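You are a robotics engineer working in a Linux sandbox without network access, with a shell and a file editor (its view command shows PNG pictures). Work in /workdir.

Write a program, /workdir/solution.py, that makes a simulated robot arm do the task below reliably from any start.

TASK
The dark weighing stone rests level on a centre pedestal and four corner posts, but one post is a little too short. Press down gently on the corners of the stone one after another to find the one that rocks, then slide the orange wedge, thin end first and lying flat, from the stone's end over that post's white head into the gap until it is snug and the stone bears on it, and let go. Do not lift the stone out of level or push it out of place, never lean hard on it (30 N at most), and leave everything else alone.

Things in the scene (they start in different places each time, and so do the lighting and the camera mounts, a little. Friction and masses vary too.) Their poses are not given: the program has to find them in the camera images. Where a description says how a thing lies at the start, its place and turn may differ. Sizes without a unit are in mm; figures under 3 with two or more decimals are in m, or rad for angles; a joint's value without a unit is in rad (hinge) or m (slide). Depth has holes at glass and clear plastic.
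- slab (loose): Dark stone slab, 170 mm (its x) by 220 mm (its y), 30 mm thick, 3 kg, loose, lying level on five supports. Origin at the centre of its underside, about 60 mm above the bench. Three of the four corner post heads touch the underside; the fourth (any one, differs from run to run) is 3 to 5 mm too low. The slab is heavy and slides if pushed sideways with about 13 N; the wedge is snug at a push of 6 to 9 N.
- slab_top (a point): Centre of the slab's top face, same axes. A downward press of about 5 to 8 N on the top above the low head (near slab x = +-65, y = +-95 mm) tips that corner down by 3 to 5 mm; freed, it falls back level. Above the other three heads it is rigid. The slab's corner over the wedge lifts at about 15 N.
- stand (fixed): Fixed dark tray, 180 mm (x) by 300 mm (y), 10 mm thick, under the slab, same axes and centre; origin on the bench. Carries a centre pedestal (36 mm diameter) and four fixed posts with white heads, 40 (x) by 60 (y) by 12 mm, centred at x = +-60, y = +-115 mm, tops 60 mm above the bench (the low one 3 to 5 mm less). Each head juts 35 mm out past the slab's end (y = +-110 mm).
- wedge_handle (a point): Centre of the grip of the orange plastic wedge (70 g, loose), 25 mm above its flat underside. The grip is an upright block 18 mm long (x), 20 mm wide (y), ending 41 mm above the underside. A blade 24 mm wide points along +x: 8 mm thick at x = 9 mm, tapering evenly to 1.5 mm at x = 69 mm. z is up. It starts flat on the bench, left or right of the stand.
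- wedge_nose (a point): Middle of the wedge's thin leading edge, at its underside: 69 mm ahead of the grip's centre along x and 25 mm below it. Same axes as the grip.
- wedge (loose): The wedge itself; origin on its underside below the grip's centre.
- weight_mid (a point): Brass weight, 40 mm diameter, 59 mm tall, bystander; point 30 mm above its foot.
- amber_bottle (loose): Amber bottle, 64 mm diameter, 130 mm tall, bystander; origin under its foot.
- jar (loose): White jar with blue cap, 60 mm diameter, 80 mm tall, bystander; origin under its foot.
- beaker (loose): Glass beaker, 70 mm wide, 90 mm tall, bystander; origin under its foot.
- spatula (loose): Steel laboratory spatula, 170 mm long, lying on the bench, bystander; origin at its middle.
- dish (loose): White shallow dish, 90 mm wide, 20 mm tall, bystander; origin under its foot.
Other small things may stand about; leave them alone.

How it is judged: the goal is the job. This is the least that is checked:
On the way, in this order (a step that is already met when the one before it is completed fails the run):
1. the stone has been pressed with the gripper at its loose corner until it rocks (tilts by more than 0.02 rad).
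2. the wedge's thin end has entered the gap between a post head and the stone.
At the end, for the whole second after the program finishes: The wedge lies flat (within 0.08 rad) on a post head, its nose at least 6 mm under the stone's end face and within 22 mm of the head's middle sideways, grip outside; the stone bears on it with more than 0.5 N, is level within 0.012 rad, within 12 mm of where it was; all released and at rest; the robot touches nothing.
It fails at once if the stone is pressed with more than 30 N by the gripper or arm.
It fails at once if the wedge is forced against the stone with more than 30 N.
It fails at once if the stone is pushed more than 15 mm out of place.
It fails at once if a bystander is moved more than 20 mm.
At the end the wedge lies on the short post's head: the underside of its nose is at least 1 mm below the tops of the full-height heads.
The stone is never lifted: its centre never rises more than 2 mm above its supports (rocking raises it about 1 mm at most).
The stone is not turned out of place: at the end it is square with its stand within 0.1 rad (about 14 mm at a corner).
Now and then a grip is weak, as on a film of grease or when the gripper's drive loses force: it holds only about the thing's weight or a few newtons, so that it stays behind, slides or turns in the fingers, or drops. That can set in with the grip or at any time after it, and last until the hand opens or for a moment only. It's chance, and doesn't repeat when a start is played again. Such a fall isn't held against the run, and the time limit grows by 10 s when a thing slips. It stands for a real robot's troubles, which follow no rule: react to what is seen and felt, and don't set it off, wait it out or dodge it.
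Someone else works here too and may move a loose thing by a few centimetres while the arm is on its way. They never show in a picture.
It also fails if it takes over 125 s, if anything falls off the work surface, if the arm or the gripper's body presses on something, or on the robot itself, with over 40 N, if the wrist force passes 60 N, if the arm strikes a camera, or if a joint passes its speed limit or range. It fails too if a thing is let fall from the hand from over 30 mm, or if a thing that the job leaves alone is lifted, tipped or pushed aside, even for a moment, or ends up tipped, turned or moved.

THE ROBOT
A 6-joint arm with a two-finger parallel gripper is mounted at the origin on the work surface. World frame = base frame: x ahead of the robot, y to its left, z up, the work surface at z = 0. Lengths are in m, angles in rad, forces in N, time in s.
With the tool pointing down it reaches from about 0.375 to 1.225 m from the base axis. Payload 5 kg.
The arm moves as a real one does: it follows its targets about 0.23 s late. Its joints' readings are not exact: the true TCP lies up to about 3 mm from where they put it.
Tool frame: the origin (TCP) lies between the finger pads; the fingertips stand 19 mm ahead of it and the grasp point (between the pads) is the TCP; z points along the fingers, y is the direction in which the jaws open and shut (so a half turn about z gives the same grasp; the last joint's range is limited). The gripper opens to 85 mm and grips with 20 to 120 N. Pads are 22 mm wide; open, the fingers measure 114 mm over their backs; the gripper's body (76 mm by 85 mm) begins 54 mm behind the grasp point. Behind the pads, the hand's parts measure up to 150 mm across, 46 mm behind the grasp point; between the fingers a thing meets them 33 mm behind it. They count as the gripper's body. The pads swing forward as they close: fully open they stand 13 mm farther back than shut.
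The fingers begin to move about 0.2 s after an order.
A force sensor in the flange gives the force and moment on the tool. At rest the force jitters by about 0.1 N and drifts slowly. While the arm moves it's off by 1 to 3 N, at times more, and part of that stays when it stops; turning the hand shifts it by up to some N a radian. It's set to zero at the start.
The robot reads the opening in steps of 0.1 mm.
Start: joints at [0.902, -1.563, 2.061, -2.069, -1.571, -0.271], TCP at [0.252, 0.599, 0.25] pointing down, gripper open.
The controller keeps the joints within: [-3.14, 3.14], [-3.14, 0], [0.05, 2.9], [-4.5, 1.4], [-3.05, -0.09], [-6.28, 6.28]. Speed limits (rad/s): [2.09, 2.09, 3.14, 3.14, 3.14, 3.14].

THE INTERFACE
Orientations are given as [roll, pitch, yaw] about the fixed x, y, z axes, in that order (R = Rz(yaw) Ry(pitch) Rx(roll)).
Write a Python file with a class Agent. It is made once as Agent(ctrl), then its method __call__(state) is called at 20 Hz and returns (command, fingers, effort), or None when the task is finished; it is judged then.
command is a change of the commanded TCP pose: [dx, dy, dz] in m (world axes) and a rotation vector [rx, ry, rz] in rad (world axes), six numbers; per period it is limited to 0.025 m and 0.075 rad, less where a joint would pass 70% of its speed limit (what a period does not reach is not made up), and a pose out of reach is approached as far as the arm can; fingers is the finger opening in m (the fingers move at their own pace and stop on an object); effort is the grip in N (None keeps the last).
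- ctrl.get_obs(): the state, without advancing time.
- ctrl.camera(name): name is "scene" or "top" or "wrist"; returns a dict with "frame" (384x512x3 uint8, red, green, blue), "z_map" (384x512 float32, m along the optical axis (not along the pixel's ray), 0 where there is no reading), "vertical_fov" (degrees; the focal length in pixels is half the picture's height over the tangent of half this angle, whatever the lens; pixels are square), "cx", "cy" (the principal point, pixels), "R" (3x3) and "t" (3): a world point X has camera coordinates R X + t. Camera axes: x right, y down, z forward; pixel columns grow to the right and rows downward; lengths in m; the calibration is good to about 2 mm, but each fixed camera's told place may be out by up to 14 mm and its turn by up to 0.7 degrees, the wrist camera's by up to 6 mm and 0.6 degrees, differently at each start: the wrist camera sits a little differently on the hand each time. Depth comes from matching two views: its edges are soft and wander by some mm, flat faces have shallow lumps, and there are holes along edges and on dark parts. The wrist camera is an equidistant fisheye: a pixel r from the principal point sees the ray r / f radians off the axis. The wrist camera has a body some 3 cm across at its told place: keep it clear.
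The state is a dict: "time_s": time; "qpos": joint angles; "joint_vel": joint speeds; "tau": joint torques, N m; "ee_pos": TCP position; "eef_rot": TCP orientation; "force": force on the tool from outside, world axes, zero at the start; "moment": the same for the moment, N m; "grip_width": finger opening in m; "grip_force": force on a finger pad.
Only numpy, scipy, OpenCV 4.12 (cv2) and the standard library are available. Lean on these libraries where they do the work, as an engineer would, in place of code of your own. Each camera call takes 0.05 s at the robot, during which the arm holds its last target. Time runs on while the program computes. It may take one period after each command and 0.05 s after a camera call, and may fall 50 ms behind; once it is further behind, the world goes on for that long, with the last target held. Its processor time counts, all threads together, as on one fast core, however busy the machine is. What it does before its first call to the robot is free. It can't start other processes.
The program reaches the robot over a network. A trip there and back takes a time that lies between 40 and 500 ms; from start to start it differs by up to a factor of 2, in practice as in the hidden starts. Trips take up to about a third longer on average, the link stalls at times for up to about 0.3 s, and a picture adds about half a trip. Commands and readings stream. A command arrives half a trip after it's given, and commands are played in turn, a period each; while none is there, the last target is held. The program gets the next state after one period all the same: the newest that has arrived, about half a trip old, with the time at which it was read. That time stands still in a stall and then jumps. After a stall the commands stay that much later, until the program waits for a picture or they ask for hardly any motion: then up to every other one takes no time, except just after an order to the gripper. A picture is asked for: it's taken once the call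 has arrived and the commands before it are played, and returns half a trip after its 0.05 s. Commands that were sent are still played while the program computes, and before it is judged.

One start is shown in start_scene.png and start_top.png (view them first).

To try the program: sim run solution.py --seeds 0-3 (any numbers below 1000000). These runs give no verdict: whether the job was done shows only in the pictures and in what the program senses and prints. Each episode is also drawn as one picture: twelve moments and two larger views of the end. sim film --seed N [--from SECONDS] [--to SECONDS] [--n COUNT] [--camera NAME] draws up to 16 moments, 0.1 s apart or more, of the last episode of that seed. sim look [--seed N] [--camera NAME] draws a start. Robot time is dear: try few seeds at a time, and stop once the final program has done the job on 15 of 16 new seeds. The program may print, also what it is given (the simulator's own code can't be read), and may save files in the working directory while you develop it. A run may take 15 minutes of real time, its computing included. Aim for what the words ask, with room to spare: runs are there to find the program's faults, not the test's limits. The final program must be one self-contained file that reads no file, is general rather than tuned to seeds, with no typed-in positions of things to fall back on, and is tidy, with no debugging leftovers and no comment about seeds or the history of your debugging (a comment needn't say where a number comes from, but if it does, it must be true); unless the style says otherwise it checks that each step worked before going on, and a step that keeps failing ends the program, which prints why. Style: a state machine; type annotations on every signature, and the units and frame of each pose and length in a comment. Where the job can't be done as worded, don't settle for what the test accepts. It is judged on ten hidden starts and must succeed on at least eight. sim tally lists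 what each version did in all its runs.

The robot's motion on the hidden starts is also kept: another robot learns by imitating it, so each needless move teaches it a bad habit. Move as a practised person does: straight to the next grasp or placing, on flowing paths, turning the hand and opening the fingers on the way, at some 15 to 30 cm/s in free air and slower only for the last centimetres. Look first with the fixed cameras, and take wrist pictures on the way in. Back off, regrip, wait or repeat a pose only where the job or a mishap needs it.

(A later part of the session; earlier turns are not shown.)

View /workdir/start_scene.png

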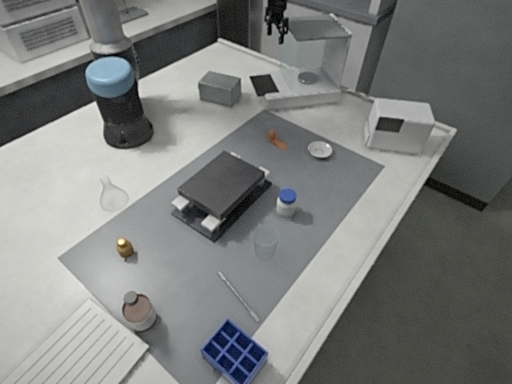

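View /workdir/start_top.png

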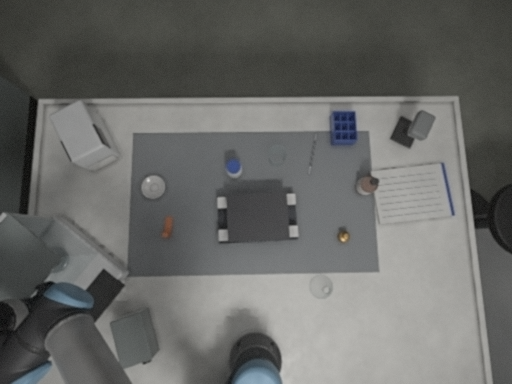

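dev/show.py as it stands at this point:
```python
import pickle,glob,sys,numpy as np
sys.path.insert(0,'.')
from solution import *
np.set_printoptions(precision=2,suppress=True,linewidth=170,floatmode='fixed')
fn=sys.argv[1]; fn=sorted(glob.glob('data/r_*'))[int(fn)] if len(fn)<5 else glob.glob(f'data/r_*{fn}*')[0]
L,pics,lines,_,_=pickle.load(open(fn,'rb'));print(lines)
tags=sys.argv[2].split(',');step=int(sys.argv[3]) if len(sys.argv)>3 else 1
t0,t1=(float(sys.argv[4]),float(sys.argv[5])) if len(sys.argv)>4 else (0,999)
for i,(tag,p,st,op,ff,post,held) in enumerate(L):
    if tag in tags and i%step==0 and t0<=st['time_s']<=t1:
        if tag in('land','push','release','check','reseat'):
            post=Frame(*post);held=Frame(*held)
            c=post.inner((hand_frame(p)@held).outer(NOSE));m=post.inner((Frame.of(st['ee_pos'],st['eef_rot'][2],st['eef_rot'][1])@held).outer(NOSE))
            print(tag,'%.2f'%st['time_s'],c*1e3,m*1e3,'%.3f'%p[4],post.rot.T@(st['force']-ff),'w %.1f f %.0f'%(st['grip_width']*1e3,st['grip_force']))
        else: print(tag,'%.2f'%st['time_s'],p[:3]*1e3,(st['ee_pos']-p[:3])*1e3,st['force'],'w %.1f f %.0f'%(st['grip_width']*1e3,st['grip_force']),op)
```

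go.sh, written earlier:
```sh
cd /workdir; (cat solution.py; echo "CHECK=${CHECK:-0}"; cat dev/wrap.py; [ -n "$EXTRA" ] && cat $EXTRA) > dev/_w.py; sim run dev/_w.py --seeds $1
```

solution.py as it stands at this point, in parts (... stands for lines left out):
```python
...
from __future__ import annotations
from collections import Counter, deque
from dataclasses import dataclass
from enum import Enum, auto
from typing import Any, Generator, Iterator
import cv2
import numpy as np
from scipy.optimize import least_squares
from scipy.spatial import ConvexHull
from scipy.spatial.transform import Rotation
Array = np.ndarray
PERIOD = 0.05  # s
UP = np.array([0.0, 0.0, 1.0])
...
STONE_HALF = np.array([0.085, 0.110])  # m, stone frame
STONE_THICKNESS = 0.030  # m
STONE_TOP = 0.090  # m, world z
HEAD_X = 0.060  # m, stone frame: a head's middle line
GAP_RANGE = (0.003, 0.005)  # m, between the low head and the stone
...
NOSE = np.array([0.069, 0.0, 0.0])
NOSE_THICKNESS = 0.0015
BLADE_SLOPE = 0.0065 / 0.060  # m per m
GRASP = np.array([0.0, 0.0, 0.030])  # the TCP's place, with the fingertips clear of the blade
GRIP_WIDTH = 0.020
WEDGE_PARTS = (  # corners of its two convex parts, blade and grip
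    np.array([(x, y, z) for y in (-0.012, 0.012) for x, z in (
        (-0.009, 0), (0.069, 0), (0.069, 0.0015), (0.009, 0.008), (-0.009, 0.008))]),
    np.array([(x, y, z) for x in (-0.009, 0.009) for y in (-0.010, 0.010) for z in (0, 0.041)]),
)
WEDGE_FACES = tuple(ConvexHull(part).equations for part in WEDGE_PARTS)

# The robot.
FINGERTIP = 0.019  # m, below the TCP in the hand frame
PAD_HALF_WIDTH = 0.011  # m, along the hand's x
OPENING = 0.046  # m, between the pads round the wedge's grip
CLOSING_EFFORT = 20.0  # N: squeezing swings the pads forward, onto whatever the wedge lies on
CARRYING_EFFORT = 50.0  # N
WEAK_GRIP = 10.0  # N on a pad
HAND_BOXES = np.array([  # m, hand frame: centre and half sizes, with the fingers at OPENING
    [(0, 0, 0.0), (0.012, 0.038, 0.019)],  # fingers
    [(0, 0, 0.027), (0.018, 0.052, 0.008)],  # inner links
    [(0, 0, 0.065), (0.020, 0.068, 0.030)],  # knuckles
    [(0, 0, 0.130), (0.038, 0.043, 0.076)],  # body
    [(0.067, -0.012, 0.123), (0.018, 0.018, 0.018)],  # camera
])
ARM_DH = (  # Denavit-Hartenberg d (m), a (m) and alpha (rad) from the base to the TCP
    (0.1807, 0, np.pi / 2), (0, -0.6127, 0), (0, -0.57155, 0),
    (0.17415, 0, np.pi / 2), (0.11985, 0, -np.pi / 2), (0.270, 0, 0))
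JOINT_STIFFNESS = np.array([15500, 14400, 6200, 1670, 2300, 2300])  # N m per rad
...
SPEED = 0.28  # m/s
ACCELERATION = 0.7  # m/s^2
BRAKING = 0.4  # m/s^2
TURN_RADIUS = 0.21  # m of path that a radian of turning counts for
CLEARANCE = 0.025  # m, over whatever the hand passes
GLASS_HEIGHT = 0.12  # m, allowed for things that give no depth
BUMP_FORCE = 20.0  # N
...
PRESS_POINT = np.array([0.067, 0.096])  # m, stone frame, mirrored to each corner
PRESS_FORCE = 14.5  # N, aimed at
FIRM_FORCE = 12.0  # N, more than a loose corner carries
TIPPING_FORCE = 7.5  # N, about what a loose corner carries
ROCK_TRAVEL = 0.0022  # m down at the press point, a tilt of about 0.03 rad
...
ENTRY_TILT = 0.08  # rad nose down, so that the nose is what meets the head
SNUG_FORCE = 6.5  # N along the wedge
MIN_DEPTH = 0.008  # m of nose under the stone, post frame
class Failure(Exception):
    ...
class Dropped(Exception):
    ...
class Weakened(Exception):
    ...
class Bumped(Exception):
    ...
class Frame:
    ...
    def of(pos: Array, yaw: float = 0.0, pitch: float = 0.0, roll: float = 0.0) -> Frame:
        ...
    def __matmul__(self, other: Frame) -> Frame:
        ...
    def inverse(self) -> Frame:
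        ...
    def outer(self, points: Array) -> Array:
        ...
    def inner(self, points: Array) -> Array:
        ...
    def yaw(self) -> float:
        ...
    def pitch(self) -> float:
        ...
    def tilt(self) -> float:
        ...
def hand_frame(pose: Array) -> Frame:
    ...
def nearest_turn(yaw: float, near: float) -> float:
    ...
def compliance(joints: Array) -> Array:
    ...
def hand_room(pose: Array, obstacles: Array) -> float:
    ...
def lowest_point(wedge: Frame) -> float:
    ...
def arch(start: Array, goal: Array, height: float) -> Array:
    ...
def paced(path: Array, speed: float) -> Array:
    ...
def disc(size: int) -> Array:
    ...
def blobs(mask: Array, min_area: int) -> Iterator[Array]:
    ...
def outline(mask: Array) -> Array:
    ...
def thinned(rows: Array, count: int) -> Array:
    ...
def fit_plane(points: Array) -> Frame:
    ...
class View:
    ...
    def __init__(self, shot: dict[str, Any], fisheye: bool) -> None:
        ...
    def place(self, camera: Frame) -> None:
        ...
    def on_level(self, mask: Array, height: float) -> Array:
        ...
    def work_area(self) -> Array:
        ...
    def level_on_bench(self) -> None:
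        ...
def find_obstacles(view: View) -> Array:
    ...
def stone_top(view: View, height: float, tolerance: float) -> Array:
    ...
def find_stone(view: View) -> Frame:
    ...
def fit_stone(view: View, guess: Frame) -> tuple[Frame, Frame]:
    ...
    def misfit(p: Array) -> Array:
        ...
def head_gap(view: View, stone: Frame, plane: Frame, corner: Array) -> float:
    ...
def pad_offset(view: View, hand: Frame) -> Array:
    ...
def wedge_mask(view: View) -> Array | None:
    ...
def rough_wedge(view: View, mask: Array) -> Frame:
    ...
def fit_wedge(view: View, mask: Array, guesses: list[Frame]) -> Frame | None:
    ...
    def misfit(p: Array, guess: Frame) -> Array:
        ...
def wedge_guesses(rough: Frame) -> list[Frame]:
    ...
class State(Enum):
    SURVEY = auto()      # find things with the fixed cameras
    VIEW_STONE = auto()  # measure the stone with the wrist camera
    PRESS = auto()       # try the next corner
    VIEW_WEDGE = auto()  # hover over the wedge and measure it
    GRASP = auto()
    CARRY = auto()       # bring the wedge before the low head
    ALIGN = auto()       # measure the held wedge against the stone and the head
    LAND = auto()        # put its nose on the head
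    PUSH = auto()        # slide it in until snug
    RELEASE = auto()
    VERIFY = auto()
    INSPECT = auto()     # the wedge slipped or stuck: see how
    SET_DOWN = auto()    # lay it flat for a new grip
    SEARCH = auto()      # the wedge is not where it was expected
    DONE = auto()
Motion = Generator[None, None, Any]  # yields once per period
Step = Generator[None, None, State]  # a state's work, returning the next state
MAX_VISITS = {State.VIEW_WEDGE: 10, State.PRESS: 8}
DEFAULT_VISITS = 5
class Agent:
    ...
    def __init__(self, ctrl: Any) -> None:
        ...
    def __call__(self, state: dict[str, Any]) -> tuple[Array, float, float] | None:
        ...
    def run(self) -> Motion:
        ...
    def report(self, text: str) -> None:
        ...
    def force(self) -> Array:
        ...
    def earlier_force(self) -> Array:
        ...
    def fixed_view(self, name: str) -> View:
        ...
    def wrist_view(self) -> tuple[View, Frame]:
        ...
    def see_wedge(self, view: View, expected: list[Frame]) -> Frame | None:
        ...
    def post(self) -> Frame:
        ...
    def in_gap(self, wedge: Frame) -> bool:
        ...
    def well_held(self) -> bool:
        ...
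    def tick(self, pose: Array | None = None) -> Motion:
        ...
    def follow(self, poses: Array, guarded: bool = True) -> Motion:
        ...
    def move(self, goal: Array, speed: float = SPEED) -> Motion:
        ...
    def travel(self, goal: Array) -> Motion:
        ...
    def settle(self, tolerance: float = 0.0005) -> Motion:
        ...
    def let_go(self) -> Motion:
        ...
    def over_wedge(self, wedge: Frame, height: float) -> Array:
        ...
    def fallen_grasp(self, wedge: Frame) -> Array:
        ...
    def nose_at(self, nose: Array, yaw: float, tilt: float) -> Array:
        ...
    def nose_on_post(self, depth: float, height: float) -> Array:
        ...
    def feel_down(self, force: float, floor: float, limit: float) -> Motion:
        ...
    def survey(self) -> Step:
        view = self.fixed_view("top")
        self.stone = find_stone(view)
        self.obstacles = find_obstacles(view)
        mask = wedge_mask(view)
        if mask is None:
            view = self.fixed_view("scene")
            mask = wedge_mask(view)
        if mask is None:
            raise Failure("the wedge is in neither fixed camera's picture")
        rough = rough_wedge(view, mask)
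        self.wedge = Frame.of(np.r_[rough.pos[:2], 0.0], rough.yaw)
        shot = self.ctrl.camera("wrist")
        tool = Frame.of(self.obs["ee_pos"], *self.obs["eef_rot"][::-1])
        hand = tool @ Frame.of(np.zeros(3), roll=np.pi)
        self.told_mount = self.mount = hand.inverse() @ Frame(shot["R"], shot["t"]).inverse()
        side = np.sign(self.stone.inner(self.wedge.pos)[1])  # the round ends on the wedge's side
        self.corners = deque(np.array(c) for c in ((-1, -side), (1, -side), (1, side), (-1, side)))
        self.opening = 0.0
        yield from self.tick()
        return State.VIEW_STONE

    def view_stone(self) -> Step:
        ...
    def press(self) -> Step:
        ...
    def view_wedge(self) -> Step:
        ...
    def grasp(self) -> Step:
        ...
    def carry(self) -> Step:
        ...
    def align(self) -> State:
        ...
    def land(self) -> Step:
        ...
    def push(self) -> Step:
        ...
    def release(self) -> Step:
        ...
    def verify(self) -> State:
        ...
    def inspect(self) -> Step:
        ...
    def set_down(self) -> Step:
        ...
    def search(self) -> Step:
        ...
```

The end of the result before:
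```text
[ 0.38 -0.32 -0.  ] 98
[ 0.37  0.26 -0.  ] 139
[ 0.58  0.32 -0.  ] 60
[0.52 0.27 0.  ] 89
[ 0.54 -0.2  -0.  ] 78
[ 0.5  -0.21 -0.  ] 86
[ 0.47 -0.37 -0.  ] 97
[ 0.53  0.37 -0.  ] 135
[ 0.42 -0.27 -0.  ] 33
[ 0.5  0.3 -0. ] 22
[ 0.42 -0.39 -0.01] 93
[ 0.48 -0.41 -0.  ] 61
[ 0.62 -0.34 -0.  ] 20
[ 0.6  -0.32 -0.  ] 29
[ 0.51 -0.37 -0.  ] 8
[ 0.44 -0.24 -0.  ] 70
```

```bash
cd /workdir; python3 - <<'E'
s=open('solution.py').read()
s=s.replace("OPENING = 0.046","OPENING = 0.040").replace("(0.012, 0.038, 0.019)","(0.012, 0.035, 0.019)").replace("(0.018, 0.052, 0.008)","(0.018, 0.049, 0.008)")
s=s.replace('''        self.obstacles = find_obstacles(view)
''','''        standing = find_obstacles(view)
''').replace('''        shot = self.ctrl.camera("wrist")
''','''        self.obstacles = standing[np.linalg.norm(standing[:, :2] - rough.pos[:2], axis=1) > 0.03]
        shot = self.ctrl.camera("wrist")
''')
open('solution.py','w').write(s)
E
CHECK=1 bash dev/go.sh 1-2;  python3 dev/show.py -1 land,push,release,check 3
```

```text
seed 1: ran (42.61 s)
  peaks (forces smoothed over 0.04 s; joint_speed as a share of its limit): {'wrist_N': 22.47, 'joint_speed': 0.43}
  printed:
      9.1 s  corner [-1.  1.] is firm: 12.1 N moves it 0.2 mm
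     13.5 s  corner [1. 1.] rocks: 6.7 N moves it 2.0 mm
     18.8 s  bumped into something during CARRY
     24.4 s  gap 3.2 mm; the wedge sits 0.8 mm and 0.006 rad off in the fingers
     34.0 s  pushed with 6.7 N, 18.4 mm in (expected 16.1 mm)
     35.3 s  nose 18.7 mm in, -1.7 mm off the middle, wedge tilted 0.008 rad, stone 0.003 rad
     35.3 s  done
    pull-out force 11.5 N
    1799214574045319098.pkl mount [ 2.7 -3.9  0.5] stone z 92.0
    {'survey': 0, 'view_stone': 7.7, 'press': 15.1, 'view_wedge': 12.0, 'grasp': 2.2, 'carry': 17.2, 'inspect': 0, 'land': 1.4, 'push': 6.4, 'release': 7.5, 'check': 19.2}
seed 2: ran (43.38 s)
  peaks (forces smoothed over 0.04 s; joint_speed as a share of its limit): {'wrist_N': 34.77, 'joint_speed': 0.38}; upsets: ['wedge was moved 19 mm at 17.3 s']
  printed:
      9.9 s  corner [-1. -1.] is firm: 12.1 N moves it 0.1 mm
     15.2 s  corner [ 1. -1.] rocks: 6.7 N moves it 2.0 mm
     20.0 s  bumped into something during CARRY
     24.9 s  gap 4.6 mm; the wedge sits 1.0 mm and 0.002 rad off in the fingers
     34.8 s  pushed with 7.3 N, 30.9 mm in (expected 28.5 mm)
     36.1 s  nose 30.5 mm in, -0.8 mm off the middle, wedge tilted 0.012 rad, stone 0.005 rad
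     36.1 s  done
    pull-out force 11.6 N
    1799214575905959227.pkl mount [ 5.1 -0.1  1.2] stone z 91.3
    {'survey': 0, 'view_stone': 4.5, 'press': 13.4, 'view_wedge': 9.0, 'grasp': 2.9, 'carry': 27.4, 'inspect': 0, 'land': 2.0, 'push': 7.6, 'release': 9.0, 'check': 33.1}
seed 1 drawn, picture: /workdir/pics/film_22_1.png
seed 2 drawn, picture: /workdir/pics/film_22_2.png
2 run
['corner [-1. -1.] is firm: 12.1 N moves it 0.1 mm', 'corner [ 1. -1.] rocks: 6.7 N moves it 2.0 mm', 'bumped into something during CARRY', 'gap 4.6 mm; the wedge sits 1.0 mm and 0.002 rad off in the fingers', 'pushed with 7.3 N, 30.9 mm in (expected 28.5 mm)', 'nose 30.5 mm in, -0.8 mm off the middle, wedge tilted 0.012 rad, stone 0.005 rad', 'done']
land 24.88 [-26.66   0.71  25.97] [14.57 10.37 58.42] 0.074 [ 2.31 -1.53  0.13] w 19.1 f 55
land 25.53 [-20.29   0.50  18.68] [-27.16   0.87  27.67] 0.075 [ 1.72 -0.65 -0.12] w 19.1 f 55
land 25.69 [-12.57   0.25   9.85] [-27.41   0.80  27.12] 0.077 [ 1.73 -0.86  0.01] w 19.1 f 55
land 25.84 [-6.33  0.04  2.72] [-27.10   0.72  26.57] 0.078 [ 1.77 -0.82 -0.22] w 19.1 f 55
land 25.99 [-5.00 -0.00  1.20] [-24.07   0.55  23.00] 0.078 [ 1.20 -1.52 -0.71] w 19.1 f 55
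land 26.14 [-5.00 -0.00  1.20] [-17.99   0.36  16.00] 0.078 [ 1.57 -0.54 -0.84] w 19.1 f 55
land 26.30 [-5.00 -0.00  1.20] [-10.97   0.21   7.98] 0.078 [ 1.57 -0.36 -1.29] w 19.1 f 55
land 26.44 [-5.00 -0.00  1.20] [-7.09  0.15  3.59] 0.078 [ 1.76 -1.28 -0.66] w 19.1 f 55
land 26.60 [-5.00 -0.00  1.20] [-5.52  0.08  1.81] 0.078 [ 1.25 -0.86 -0.89] w 19.1 f 55
land 26.75 [-4.90  0.11  1.07] [-5.11  0.05  1.34] 0.078 [-0.86 -0.22  0.27] w 19.1 f 55
land 26.88 [-4.78  0.24  0.92] [-5.00  0.04  1.22] 0.078 [-0.90 -0.04  0.47] w 19.1 f 55
land 27.04 [-4.66  0.36  0.77] [-4.97  0.04  1.17] 0.078 [-0.32  0.12  0.14] w 19.1 f 55
land 27.19 [-4.59  0.44  0.67] [-4.91  0.08  1.11] 0.078 [-0.19 -0.12 -0.12] w 19.1 f 55
land 27.34 [-4.50  0.54  0.55] [-4.82  0.18  0.99] 0.078 [ 0.03  0.03 -0.03] w 19.1 f 55
land 27.49 [-4.39  0.65  0.41] [-4.71  0.29  0.85] 0.078 [ 0.11 -0.35  0.06] w 19.1 f 55
land 27.63 [-4.29  0.76  0.29] [-4.62  0.40  0.73] 0.078 [-0.11  0.01 -0.10] w 19.1 f 55
land 27.80 [-4.20  0.86  0.16] [-4.52  0.50  0.60] 0.078 [ 0.07 -0.25  0.15] w 19.1 f 55
land 27.94 [-4.10  0.96  0.04] [-4.43  0.60  0.48] 0.078 [ 0.28 -0.06  0.02] w 19.1 f 55
land 28.10 [-4.01  1.06 -0.08] [-4.32  0.71  0.35] 0.078 [ 0.24 -0.20  0.21] w 19.1 f 55
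land 28.24 [-3.91  1.17 -0.21] [-4.23  0.81  0.23] 0.078 [ 0.33 -0.10  0.10] w 19.1 f 55
land 28.36 [-3.84  1.24 -0.30] [-4.16  0.88  0.14] 0.078 [ 0.08  0.02 -0.06] w 19.1 f 55
land 28.54 [-3.73  1.36 -0.44] [-4.06  1.00 -0.00] 0.078 [ 0.11 -0.39  0.25] w 19.1 f 55
land 28.69 [-3.67  1.42 -0.51] [-4.01  1.06 -0.08] 0.078 [-0.28 -0.50  0.85] w 19.1 f 55
push 28.84 [-3.68  1.09  0.00] [-3.98  1.10 -0.02] 0.077 [-0.81 -0.68  1.81] w 19.1 f 55
push 29.00 [-2.48  1.09  0.01] [-3.95  1.15 -0.08] 0.073 [-1.22 -0.62  2.33] w 19.1 f 55
push 29.13 [-0.68  1.09  0.03] [-3.93  1.18 -0.13] 0.067 [-1.32 -0.56  3.02] w 19.1 f 55
push 29.30 [1.12 1.09 0.04] [-3.85  1.13 -0.05] 0.060 [-1.14  0.08  1.75] w 19.1 f 55
push 29.45 [2.92 1.09 0.05] [-3.21  1.09  0.01] 0.054 [-0.20 -0.15  1.38] w 19.1 f 55
push 29.59 [4.72 1.09 0.06] [-2.01  1.07  0.04] 0.047 [-0.32 -0.05  1.20] w 19.1 f 55
push 29.74 [6.52 1.09 0.06] [-0.38  1.08  0.05] 0.041 [0.18 0.44 0.79] w 19.1 f 55
push 29.90 [8.32 1.09 0.06] [1.50 1.07 0.06] 0.035 [-0.41  0.63  0.23] w 19.1 f 55
push 30.02 [10.12  1.09  0.06] [2.99 1.07 0.07] 0.028 [-0.81  0.39  0.35] w 19.1 f 55
push 30.19 [11.92  1.09  0.06] [4.98 1.07 0.07] 0.022 [-0.02  0.34  0.19] w 19.1 f 55
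push 30.35 [13.72  1.09  0.06] [6.88 1.07 0.08] 0.015 [-0.05  0.16  0.83] w 19.1 f 55
push 30.48 [15.52  1.09  0.07] [8.48 1.07 0.08] 0.009 [-0.40  0.30  0.96] w 19.1 f 55
push 30.64 [17.32  1.09  0.07] [10.38  1.07  0.08] 0.002 [-0.40  0.16  0.61] w 19.1 f 55
push 30.78 [19.12  1.09  0.07] [12.07  1.07  0.08] -0.002 [-0.19  0.13  0.39] w 19.1 f 55
push 30.94 [20.92  1.09  0.07] [13.97  1.07  0.09] -0.002 [-0.55 -0.04  0.91] w 19.1 f 55
push 31.10 [22.72  1.09  0.07] [15.87  1.06  0.09] -0.002 [-0.34 -0.13  0.63] w 19.1 f 55
push 31.25 [22.72  1.09  0.07] [17.63  0.99  0.14] -0.002 [-1.18 -0.13  1.95] w 19.1 f 55
push 31.39 [22.87  1.09  0.09] [19.15  0.90  0.25] -0.002 [-1.05 -0.22  2.81] w 19.1 f 55
push 31.55 [23.32  1.09  0.10] [20.98  0.87  0.29] -0.002 [-1.04  0.14  2.43] w 19.1 f 55
push 31.70 [23.77  1.09  0.12] [21.97  0.87  0.30] -0.002 [-0.97 -0.09  3.29] w 19.1 f 55
push 31.84 [24.22  1.09  0.13] [22.33  0.86  0.31] -0.002 [-1.03 -0.08  2.77] w 19.1 f 55
push 32.00 [24.67  1.09  0.15] [22.73  0.87  0.32] -0.002 [-1.03  0.10  2.87] w 19.1 f 55
push 32.13 [25.12  1.09  0.16] [23.11  0.87  0.32] -0.002 [-0.98  0.02  2.62] w 19.1 f 55
push 32.28 [25.57  1.09  0.18] [23.56  0.89  0.33] -0.002 [-0.65 -0.21  2.60] w 19.1 f 55
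push 32.42 [26.02  1.09  0.19] [24.00  0.90  0.33] -0.002 [-0.83 -0.15  2.41] w 19.1 f 55
push 32.58 [26.47  1.09  0.20] [24.46  0.90  0.34] -0.002 [-0.89  0.21  2.49] w 19.1 f 55
push 32.75 [26.92  1.09  0.22] [24.99  0.92  0.34] -0.002 [-0.93  0.07  2.34] w 19.1 f 55
push 32.90 [27.37  1.09  0.23] [25.41  0.92  0.35] -0.002 [-0.72  0.27  1.85] w 19.1 f 55
push 33.04 [27.82  1.09  0.24] [25.84  0.93  0.35] -0.002 [-0.54  0.13  2.27] w 19.1 f 55
push 33.20 [28.27  1.09  0.25] [26.33  0.94  0.36] -0.002 [-0.69  0.05  2.01] w 19.1 f 55
push 33.33 [28.72  1.09  0.26] [26.74  0.95  0.36] -0.002 [-0.65  0.30  2.03] w 19.1 f 55
push 33.49 [29.17  1.09  0.27] [27.22  0.95  0.37] -0.002 [-0.70  0.18  1.86] w 19.1 f 55
push 33.64 [29.62  1.09  0.28] [27.68  0.96  0.37] -0.002 [-0.29  0.20  1.79] w 19.1 f 55
push 33.78 [30.07  1.09  0.29] [28.10  0.97  0.37] -0.002 [-0.84  0.60  1.83] w 19.1 f 55
push 33.93 [30.52  1.09  0.29] [28.54  0.97  0.38] -0.002 [-1.47 -0.04  1.15] w 19.1 f 55
push 34.09 [30.97  1.09  0.30] [28.99  0.98  0.38] -0.002 [-1.59 -0.26  0.79] w 19.1 f 55
push 34.23 [31.42  1.09  0.30] [29.39  0.98  0.39] -0.002 [-2.38 -0.40  0.01] w 19.1 f 55
push 34.38 [31.69  1.09  0.30] [29.81  0.98  0.39] -0.002 [-3.01 -0.16 -0.33] w 19.1 f 55
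push 34.47 [31.87  1.09  0.29] [30.03  0.99  0.40] -0.002 [-3.25 -0.41 -0.84] w 19.1 f 55
push 34.69 [32.05  1.09  0.28] [30.59  0.99  0.40] -0.002 [-5.44 -0.12 -2.61] w 19.1 f 55
release 34.83 [32.17  1.09  0.26] [30.85  0.98  0.41] -0.002 [-7.57  0.33 -3.09] w 19.1 f 55
release 35.00 [32.17  1.09  0.26] [31.04  0.97  0.44] -0.002 [-9.71  0.97 -3.26] w 19.1 f 54
release 35.15 [32.17  1.09  0.26] [31.14  0.95  0.45] -0.002 [-10.92   0.60  -3.97] w 19.1 f 54
release 35.29 [32.17  1.09  0.26] [31.26  0.92  0.46] -0.002 [-11.01   0.35  -4.30] w 19.1 f 54
release 35.44 [32.11  1.13  3.68] [32.08  1.08  0.28] -0.002 [0.17 0.18 0.29] w 33.6 f 0
release 35.59 [31.80  1.34 21.10] [32.17  1.09  0.27] -0.001 [-0.10  0.19  0.10] w 40.1 f 0
release 35.75 [31.42  1.60 42.49] [32.18  1.09  0.27] -0.000 [-0.05  0.07  0.14] w 40.1 f 0
release 35.88 [31.18  1.76 55.34] [32.20  1.17  1.27] -0.000 [ 0.14 -0.53 -0.52] w 40.1 f 0
release 36.04 [31.11  1.81 59.63] [32.07  1.32  9.69] 0.000 [ 1.11  0.72 -0.56] w 40.1 f 0
check 36.67 [30.93  0.50 54.82] [31.07  1.70 58.18] 0.000 [ 0.24 -0.33  0.44] w 40.1 f 0
check 36.83 [30.83 -0.12 35.50] [31.08  1.77 59.27] 0.000 [ 0.81 -0.10  0.03] w 40.1 f 0
check 36.98 [30.83 -0.12 15.76] [31.10  1.74 59.49] 0.000 [ 0.77 -0.26  0.06] w 40.1 f 0
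check 37.12 [30.83 -0.12  3.58] [30.95  1.11 57.71] 0.000 [ 1.26 -0.88  0.98] w 40.1 f 0
check 37.28 [30.83 -0.12 -0.50] [30.71  0.12 45.52] 0.000 [ 0.04 -1.24  1.00] w 40.1 f 0
check 37.42 [30.83 -0.12 -0.50] [30.68 -0.17 31.10] 0.000 [-0.65  0.24 -0.30] w 40.1 f 0
check 37.58 [30.83 -0.12 -0.50] [30.75 -0.18 14.87] 0.000 [-0.59 -0.67  0.08] w 40.1 f 0
check 37.73 [30.83 -0.12 -0.50] [30.84 -0.10  4.85] 0.000 [ 0.17 -0.15 -0.37] w 40.1 f 0
check 37.87 [30.83 -0.12 -0.50] [30.86 -0.08  1.30] 0.000 [-0.19  0.11  0.14] w 35.3 f 0
check 38.01 [30.48 -0.79  0.11] [30.42 -0.83  0.79] 0.000 [ 5.74  8.48 17.44] w 19.7 f 24
check 38.18 [30.48 -0.79  0.11] [30.35 -0.89  0.66] 0.000 [ 7.42 12.22 24.75] w 19.7 f 25
check 38.33 [30.48 -0.79  0.11] [30.33 -0.90  0.64] 0.000 [ 7.72 12.91 26.17] w 19.7 f 25
check 38.48 [30.48 -0.79  0.11] [30.32 -0.90  0.63] 0.000 [ 7.94 13.57 26.72] w 19.7 f 25
check 38.62 [30.48 -0.79  0.11] [30.32 -0.90  0.63] 0.000 [ 7.95 13.28 26.87] w 19.7 f 25
check 38.77 [30.38 -0.79  0.11] [30.32 -0.89  0.63] 0.000 [ 8.03 13.53 27.20] w 19.7 f 25
check 38.93 [30.08 -0.79  0.11] [30.32 -0.90  0.63] 0.000 [ 8.14 13.50 27.05] w 19.7 f 25
check 39.08 [29.78 -0.79  0.11] [30.32 -0.90  0.63] 0.000 [ 7.88 13.71 27.03] w 19.7 f 25
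check 39.23 [29.48 -0.79  0.11] [30.31 -0.89  0.63] 0.000 [ 8.67 13.73 27.46] w 19.7 f 25
check 39.38 [29.18 -0.79  0.11] [30.23 -0.90  0.59] 0.000 [ 9.27 12.61 25.40] w 19.7 f 25
check 39.52 [28.88 -0.79  0.11] [30.12 -0.89  0.55] 0.000 [11.12 11.43 24.31] w 19.7 f 25
check 39.67 [28.58 -0.79  0.11] [29.98 -0.86  0.49] 0.000 [13.00  9.85 23.78] w 19.7 f 25
check 39.83 [28.28 -0.79  0.11] [29.83 -0.84  0.44] 0.000 [15.33  9.27 24.06] w 19.7 f 25
check 39.98 [27.98 -0.79  0.11] [29.66 -0.82  0.37] 0.000 [15.26  7.29 20.41] w 19.7 f 24
check 40.12 [27.68 -0.79  0.11] [29.49 -0.80  0.32] 0.000 [17.13  6.98 20.86] w 19.7 f 24
check 40.27 [27.38 -0.79  0.11] [29.26 -0.78  0.28] 0.000 [14.39  4.80 15.20] w 19.7 f 22
check 40.38 [27.08 -0.79  0.11] [29.07 -0.78  0.24] 0.000 [16.57  4.96 16.00] w 19.7 f 22
check 40.58 [26.78 -0.79  0.11] [28.84 -0.75  0.18] 0.000 [17.22  3.33 13.64] w 19.7 f 22
check 40.73 [26.48 -0.79  0.11] [28.59 -0.72  0.13] 0.000 [18.63  3.50 14.77] w 19.7 f 21
check 40.88 [26.18 -0.79  0.11] [28.38 -0.69  0.08] 0.000 [18.57  1.42 11.51] w 19.7 f 21
check 41.03 [25.98 -0.79  0.11] [28.06 -0.68  0.05] 0.000 [18.50  2.20 12.03] w 19.7 f 21
check 41.17 [25.98 -0.79  0.11] [27.85 -0.66  0.01] 0.000 [18.55  1.29  9.92] w 19.7 f 20
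check 41.33 [25.98 -0.79  0.11] [27.57 -0.63 -0.02] 0.000 [18.82  1.42 10.15] w 19.7 f 20
check 41.48 [25.98 -0.79  0.11] [27.34 -0.61 -0.04] 0.000 [19.76  1.59 10.47] w 19.7 f 20
check 41.63 [25.98 -0.79  0.11] [27.20 -0.60 -0.05] 0.000 [18.51  1.40  9.63] w 19.7 f 20
check 41.78 [25.98 -0.79  0.11] [27.18 -0.60 -0.05] 0.000 [18.98  1.52  9.89] w 19.7 f 20
```

```bash
cd /workdir; python3 dev/show.py -1 view_stone,press,view_wedge 3 0 17
```

View /workdir/pics/film_22_2.png

```text
['corner [-1. -1.] is firm: 12.1 N moves it 0.1 mm', 'corner [ 1. -1.] rocks: 6.7 N moves it 2.0 mm', 'bumped into something during CARRY', 'gap 4.6 mm; the wedge sits 1.0 mm and 0.002 rad off in the fingers', 'pushed with 7.3 N, 30.9 mm in (expected 28.5 mm)', 'nose 30.5 mm in, -0.8 mm off the middle, wedge tilted 0.012 rad, stone 0.005 rad', 'done']
view_stone 0.96 [253.20 592.21 250.44] [-1.38  7.05 -0.09] [ 0.09 -0.13  0.17] w 85.4 f 0 0.0
view_stone 1.12 [257.33 571.13 250.72] [-5.51 28.13 -0.38] [ 0.19 -0.11  0.04] w 85.4 f 0 0.0
view_stone 1.26 [264.09 536.62 251.19] [-12.22  62.51  -0.83] [-0.16  0.02  0.05] w 85.4 f 0 0.0
view_stone 1.39 [271.53 498.67 251.69] [-19.26  98.38  -1.32] [ 0.16  0.31 -0.70] w 73.2 f 0 0.0
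view_stone 1.57 [278.97 460.73 252.20] [-24.05 123.30  -1.65] [-0.89  1.56 -0.08] w 47.8 f 0 0.0
view_stone 1.72 [286.41 422.78 252.71] [-26.34 136.88  -1.57] [ 0.04 -0.10 -1.76] w 24.2 f 0 0.0
view_stone 1.86 [293.85 384.84 253.22] [-27.27 143.48  -1.42] [ 0.03 -0.31 -0.84] w 2.2 f 0 0.0
view_stone 2.01 [301.29 346.89 253.73] [-27.29 144.86  -1.29] [-2.56  1.06 -1.20] w 0.0 f 0 0.0
view_stone 2.16 [308.73 308.95 254.24] [-27.22 145.19  -1.23] [-0.17  0.26  0.10] w 0.0 f 0 0.0
view_stone 2.30 [316.17 271.00 254.75] [-27.57 147.34  -1.25] [ 1.00 -0.41 -0.00] w 0.0 f 0 0.0
view_stone 2.47 [323.61 233.06 255.26] [-26.69 143.10  -1.22] [-0.93 -1.12 -0.84] w 0.0 f 0 0.0
view_stone 2.62 [331.05 195.11 255.77] [-26.64 143.08  -1.26] [-0.88  0.04  0.31] w 0.0 f 0 0.0
view_stone 2.76 [338.48 157.17 256.28] [-27.01 145.19  -1.35] [-0.51  1.41 -2.26] w 0.0 f 0 0.0
view_stone 2.90 [345.92 119.22 256.79] [-27.40 147.33  -1.47] [-2.28  0.96 -0.79] w 0.0 f 0 0.0
view_stone 3.05 [353.36  81.28 257.30] [-27.36 147.41  -1.53] [-0.88 -2.52  0.35] w 0.0 f 0 0.0
view_stone 3.22 [360.80  43.33 257.81] [-26.54 143.32  -1.62] [-1.16 -2.74 -0.64] w 0.0 f 0 0.0
view_stone 3.36 [368.24   5.39 258.32] [-26.95 145.58  -1.75] [-1.40 -1.43  0.80] w 0.0 f 0 0.0
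view_stone 3.50 [375.68 -32.54 258.83] [-27.36 147.84  -1.86] [-1.58 -0.63  0.50] w 0.0 f 0 0.0
view_stone 3.65 [382.24 -66.03 259.27] [-26.49 143.56  -1.91] [-1.26 -2.45 -0.21] w 0.0 f 0 0.0
view_stone 3.82 [387.23 -91.47 259.62] [-23.24 127.03  -1.66] [-1.99 -0.06  1.18] w 0.0 f 0 0.0
view_stone 3.97 [ 390.64 -108.88  259.85] [-19.27 106.68  -1.35] [-0.96 -0.17 -0.31] w 0.0 f 0 0.0
view_stone 4.11 [ 392.48 -118.24  259.98] [-14.57  81.87  -0.97] [-2.38 -1.62  0.16] w 0.0 f 0 0.0
press 4.27 [ 392.21 -121.20  260.00] [-8.31 52.19 -0.54] [-0.55 -1.00 -0.26] w 0.0 f 0 0.0
press 4.90 [ 386.35 -131.95  260.00] [ 6.34 12.75 -0.01] [-1.95 -1.03 -0.17] w 0.0 f 0 0.0
press 5.03 [ 373.04 -156.42  260.00] [19.75 36.64 -0.01] [-2.32 -0.72 -0.51] w 0.0 f 0 0.0
press 5.20 [ 356.57 -186.69  255.20] [35.90 66.07  4.83] [-1.72 -0.39 -0.53] w 0.0 f 0 0.0
press 5.33 [ 346.69 -204.83  233.16] [43.37 79.71 26.83] [-1.72 -0.07 -0.59] w 0.0 f 0 0.0
press 5.50 [ 344.01 -209.77  194.75] [37.12 67.57 65.24] [-3.39 -0.28 -0.19] w 0.0 f 0 0.0
press 5.65 [ 344.01 -209.77  161.39] [24.30 43.00 96.77] [-2.37 -0.36 -0.01] w 0.0 f 0 0.0
press 5.80 [ 344.01 -209.77  136.73] [ 12.18  20.25 109.82] [-1.82 -1.51  0.96] w 0.0 f 0 0.0
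press 5.94 [ 344.01 -209.77  120.79] [  5.07   6.71 101.05] [-2.98 -2.75  0.39] w 0.0 f 0 0.0
press 6.08 [ 344.01 -209.77  114.02] [ 2.10  1.35 76.57] [-3.62 -1.59  0.43] w 0.0 f 0 0.0
press 6.24 [ 344.01 -209.77  113.03] [ 0.92 -0.24 45.99] [-2.62 -1.93 -0.34] w 0.0 f 0 0.0
press 6.39 [ 344.01 -209.77  113.03] [ 0.43 -0.34 23.42] [-2.48 -0.84 -1.68] w 0.0 f 0 0.0
press 6.53 [ 344.01 -209.77  113.03] [ 0.17 -0.19  9.83] [-0.68 -1.81 -0.35] w 0.0 f 0 0.0
press 6.69 [ 344.01 -209.77  113.03] [ 0.01 -0.00  2.83] [-2.10 -1.15 -0.64] w 0.0 f 0 0.0
press 6.83 [ 343.96 -209.69  112.95] [ 0.05 -0.07  0.95] [-1.67 -1.16  0.31] w 0.0 f 0 0.0
press 6.99 [ 343.66 -209.24  112.50] [ 0.35 -0.53  0.75] [-1.99 -1.26  0.47] w 0.0 f 0 0.0
press 7.15 [ 343.43 -208.87  112.13] [ 0.58 -0.90  0.95] [-2.07 -0.99  0.51] w 0.0 f 0 0.0
press 7.29 [ 343.39 -208.81  112.07] [ 0.61 -0.94  0.95] [-2.17 -1.22  0.49] w 0.0 f 0 0.0
press 7.45 [ 343.22 -208.55  111.82] [ 0.62 -0.95  0.95] [-2.04 -1.15  0.30] w 0.0 f 0 0.0
press 7.58 [ 343.01 -208.23  111.50] [ 0.62 -0.95  0.95] [-1.94 -1.03  0.43] w 0.0 f 0 0.0
press 7.74 [ 342.85 -207.98  111.25] [ 0.62 -0.95  0.95] [-2.25 -1.23  0.12] w 0.0 f 0 0.0
press 7.90 [ 342.72 -207.79  111.06] [ 0.62 -0.95  0.95] [-2.57 -1.32 -0.06] w 0.0 f 0 0.0
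press 8.04 [ 342.55 -207.53  110.80] [ 0.62 -0.95  0.95] [-2.00 -1.08  0.29] w 0.0 f 0 0.0
press 8.19 [ 342.36 -207.24  110.51] [ 0.62 -0.95  0.95] [-1.75 -1.21  0.06] w 0.0 f 0 0.0
press 8.34 [ 342.22 -207.02  110.30] [ 0.62 -0.95  0.94] [-2.21 -1.23  0.23] w 0.0 f 0 0.0
press 8.49 [ 342.07 -206.79  110.07] [ 0.62 -0.95  0.94] [-1.68 -1.51  0.07] w 0.0 f 0 0.0
press 8.63 [ 341.91 -206.54  109.82] [ 0.62 -0.95  0.94] [-1.75 -2.00  0.84] w 0.0 f 0 0.0
press 8.78 [ 341.88 -206.49  109.77] [ 0.63 -0.97  0.95] [-1.38 -2.36  3.30] w 0.0 f 2 0.0
press 8.94 [ 341.84 -206.43  109.71] [ 0.64 -0.98  0.96] [-1.14 -2.63  6.01] w 0.0 f 3 0.0
press 9.09 [ 341.81 -206.38  109.67] [ 0.64 -0.99  0.97] [-0.91 -3.22  8.61] w 0.0 f 4 0.0
press 9.24 [ 341.79 -206.35  109.63] [ 0.65 -1.00  0.98] [-0.68 -3.12  9.82] w 0.0 f 5 0.0
press 9.38 [ 341.77 -206.33  109.61] [ 0.65 -1.01  0.99] [-0.89 -3.45 10.83] w 0.0 f 5 0.0
press 9.54 [ 341.76 -206.31  109.59] [ 0.66 -1.01  1.00] [-0.64 -3.51 11.18] w 0.0 f 6 0.0
press 9.69 [ 341.75 -206.29  109.58] [ 0.66 -1.02  1.01] [-0.60 -3.34 11.84] w 0.0 f 6 0.0
press 9.84 [ 341.74 -206.28  109.56] [ 0.67 -1.03  1.02] [-0.57 -3.69 12.27] w 0.0 f 6 0.0
press 9.98 [ 344.53 -206.80  116.52] [-2.12 -0.51 -5.95] [-0.72 -3.42 12.40] w 0.0 f 6 0.0
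press 10.15 [ 365.01 -210.62  125.47] [-22.61   3.32 -14.89] [-0.49 -3.59 12.57] w 0.0 f 6 0.0
press 10.30 [ 401.27 -217.39  128.65] [-58.87  10.13 -18.02] [ 1.31 -5.86  6.16] w 0.0 f 3 0.0
press 10.44 [ 434.35 -223.57  127.95] [-91.61  17.15 -15.77] [-2.52 -1.38 -0.62] w 0.0 f 0 0.0
press 10.59 [ 458.55 -228.09  124.63] [-106.60   19.85   -5.66] [-3.41 -1.01 -0.35] w 0.0 f 0 0.0
press 10.72 [ 472.92 -230.78  118.29] [-100.83   18.28    6.55] [-3.06  0.17 -0.03] w 0.0 f 0 0.0
press 10.90 [ 476.13 -231.37  112.50] [-67.75  11.60  15.78] [-2.16 -1.57  2.06] w 0.0 f 0 0.0
press 11.04 [ 476.25 -231.40  111.52] [-40.46   6.62  15.84] [-1.87 -1.06  0.59] w 0.0 f 0 0.0
press 11.20 [ 476.25 -231.40  111.52] [-17.56   2.67  11.47] [-1.61 -0.88  1.11] w 0.0 f 0 0.0
press 11.34 [ 476.25 -231.40  111.52] [-6.36  0.90  5.78] [-2.30 -1.42 -0.44] w 0.0 f 0 0.0
press 11.50 [ 476.25 -231.40  111.52] [-1.78  0.27  1.78] [-2.49 -1.54 -0.18] w 0.0 f 0 0.0
press 11.65 [ 476.01 -231.16  111.22] [-0.27 -0.16  0.79] [-2.48 -1.41  0.04] w 0.0 f 0 0.0
press 11.80 [ 475.65 -230.79  110.77] [ 0.46 -0.58  0.88] [-2.49 -1.01  0.15] w 0.0 f 0 0.0
press 11.94 [ 475.48 -230.62  110.56] [ 0.73 -0.77  1.00] [-2.11 -1.42  0.17] w 0.0 f 0 0.0
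press 12.09 [ 475.38 -230.52  110.43] [ 0.79 -0.80  1.00] [-2.10 -1.33  0.20] w 0.0 f 0 0.0
press 12.24 [ 475.11 -230.25  110.10] [ 0.80 -0.80  1.00] [-1.83 -1.43 -0.07] w 0.0 f 0 0.0
press 12.40 [ 474.88 -230.02  109.82] [ 0.81 -0.81  1.00] [-1.48 -1.77  1.42] w 0.0 f 1 0.0
press 12.54 [ 474.85 -229.99  109.77] [ 0.82 -0.82  1.00] [-1.10 -2.11  2.51] w 0.0 f 1 0.0
press 12.68 [ 474.79 -229.93  109.70] [ 0.85 -0.85  1.01] [-0.33 -2.89  3.92] w 0.0 f 2 0.0
press 12.84 [ 474.72 -229.86  109.61] [ 0.88 -0.88  1.02] [ 1.45 -3.78  5.27] w 0.0 f 3 0.0
press 12.98 [ 474.67 -229.81  109.56] [ 0.90 -0.91  1.03] [ 1.65 -4.53  5.49] w 0.0 f 3 0.0
press 13.14 [ 474.63 -229.77  109.50] [ 0.91 -0.92  1.04] [ 1.82 -4.52  6.06] w 0.0 f 3 0.0
press 13.29 [ 474.60 -229.73  109.46] [ 0.93 -0.94  1.05] [ 2.21 -4.78  6.67] w 0.0 f 3 0.0
press 13.44 [ 474.55 -229.69  109.41] [ 0.93 -0.95  1.06] [ 1.97 -5.01  6.76] w 0.0 f 3 0.0
press 13.60 [ 474.52 -229.66  109.37] [ 0.95 -0.96  1.07] [ 2.05 -5.38  7.06] w 0.0 f 3 0.0
press 13.74 [ 474.50 -229.64  109.34] [ 0.96 -0.97  1.08] [ 2.42 -5.39  7.01] w 0.0 f 3 0.0
press 13.90 [ 474.46 -229.60  109.29] [ 0.96 -0.99  1.09] [ 2.47 -5.17  7.28] w -0.0 f 3 0.0
press 14.05 [ 474.60 -229.73  109.17] [ 0.79 -0.83  1.17] [ 2.72 -5.42  7.58] w -0.0 f 4 0.0
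press 14.20 [ 474.88 -229.98  108.94] [ 0.51 -0.57  1.39] [ 2.59 -5.70  7.34] w -0.0 f 4 0.0
press 14.33 [ 475.15 -230.23  108.71] [ 0.23 -0.31  1.61] [ 2.73 -5.47  7.70] w -0.0 f 4 0.0
press 14.49 [ 475.43 -230.48  108.48] [-0.02 -0.09  1.75] [ 2.54 -5.43  7.75] w -0.0 f 4 0.0
press 14.64 [ 475.71 -230.74  108.25] [-0.21  0.09  1.76] [ 1.36 -4.24  7.77] w -0.0 f 4 0.0
press 14.78 [ 475.89 -230.91  108.09] [-0.29  0.17  1.61] [ 0.16 -3.73  7.37] w -0.0 f 4 0.0
press 14.94 [ 475.94 -230.95  108.05] [-0.20  0.09  1.28] [-1.11 -3.03  7.17] w -0.0 f 4 0.0
press 15.09 [ 475.94 -230.95  108.05] [-0.06 -0.03  0.92] [-2.85 -1.65  7.04] w -0.0 f 3 0.0
view_wedge 15.23 [ 475.89 -230.75  111.60] [ 0.11 -0.34 -2.93] [-3.36 -1.27  6.83] w -0.0 f 3 0.0
view_wedge 15.40 [ 474.17 -223.27  127.75] [  1.91  -7.89 -19.30] [-3.87 -0.71  6.86] w -0.0 f 3 0.0
view_wedge 15.54 [ 467.28 -193.33  141.01] [  8.82 -37.84 -32.63] [-4.10 -0.61  6.59] w -0.0 f 3 0.04
view_wedge 15.68 [ 457.96 -152.82  143.36] [ 17.99 -78.17 -34.07] [-5.23 -0.24  5.05] w -0.0 f 2 0.04
view_wedge 15.84 [ 448.67 -112.48  143.36] [  26.58 -115.57  -26.08] [-2.14 -1.82 -0.11] w 0.0 f 0 0.04
view_wedge 15.98 [439.46 -72.44 143.36] [  32.98 -141.86  -13.53] [-1.32 -3.55  0.15] w 4.7 f 0 0.04
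view_wedge 16.14 [430.30 -32.64 143.36] [  35.32 -149.86   -3.97] [-3.73 -1.71  0.30] w 28.3 f 0 0.04
view_wedge 16.30 [421.17   7.02 143.36] [  35.60 -149.71   -0.71] [-0.79 -0.49  1.19] w 40.1 f 0 0.04
view_wedge 16.44 [412.04  46.66 143.36] [  36.28 -151.99    0.07] [-1.75 -1.21 -0.43] w 40.1 f 0 0.04
view_wedge 16.59 [402.90  86.40 143.36] [  36.38 -151.90    0.24] [-1.04 -2.81  0.48] w 40.1 f 0 0.04
view_wedge 16.74 [393.70 126.35 143.36] [  36.51 -152.10    0.22] [-3.36 -2.35  1.11] w 40.1 f 0 0.04
view_wedge 16.79 [384.44 166.58 143.36] [  42.82 -179.14    0.27] [-2.47 -2.47 -0.30] w 40.1 f 0 0.04
```

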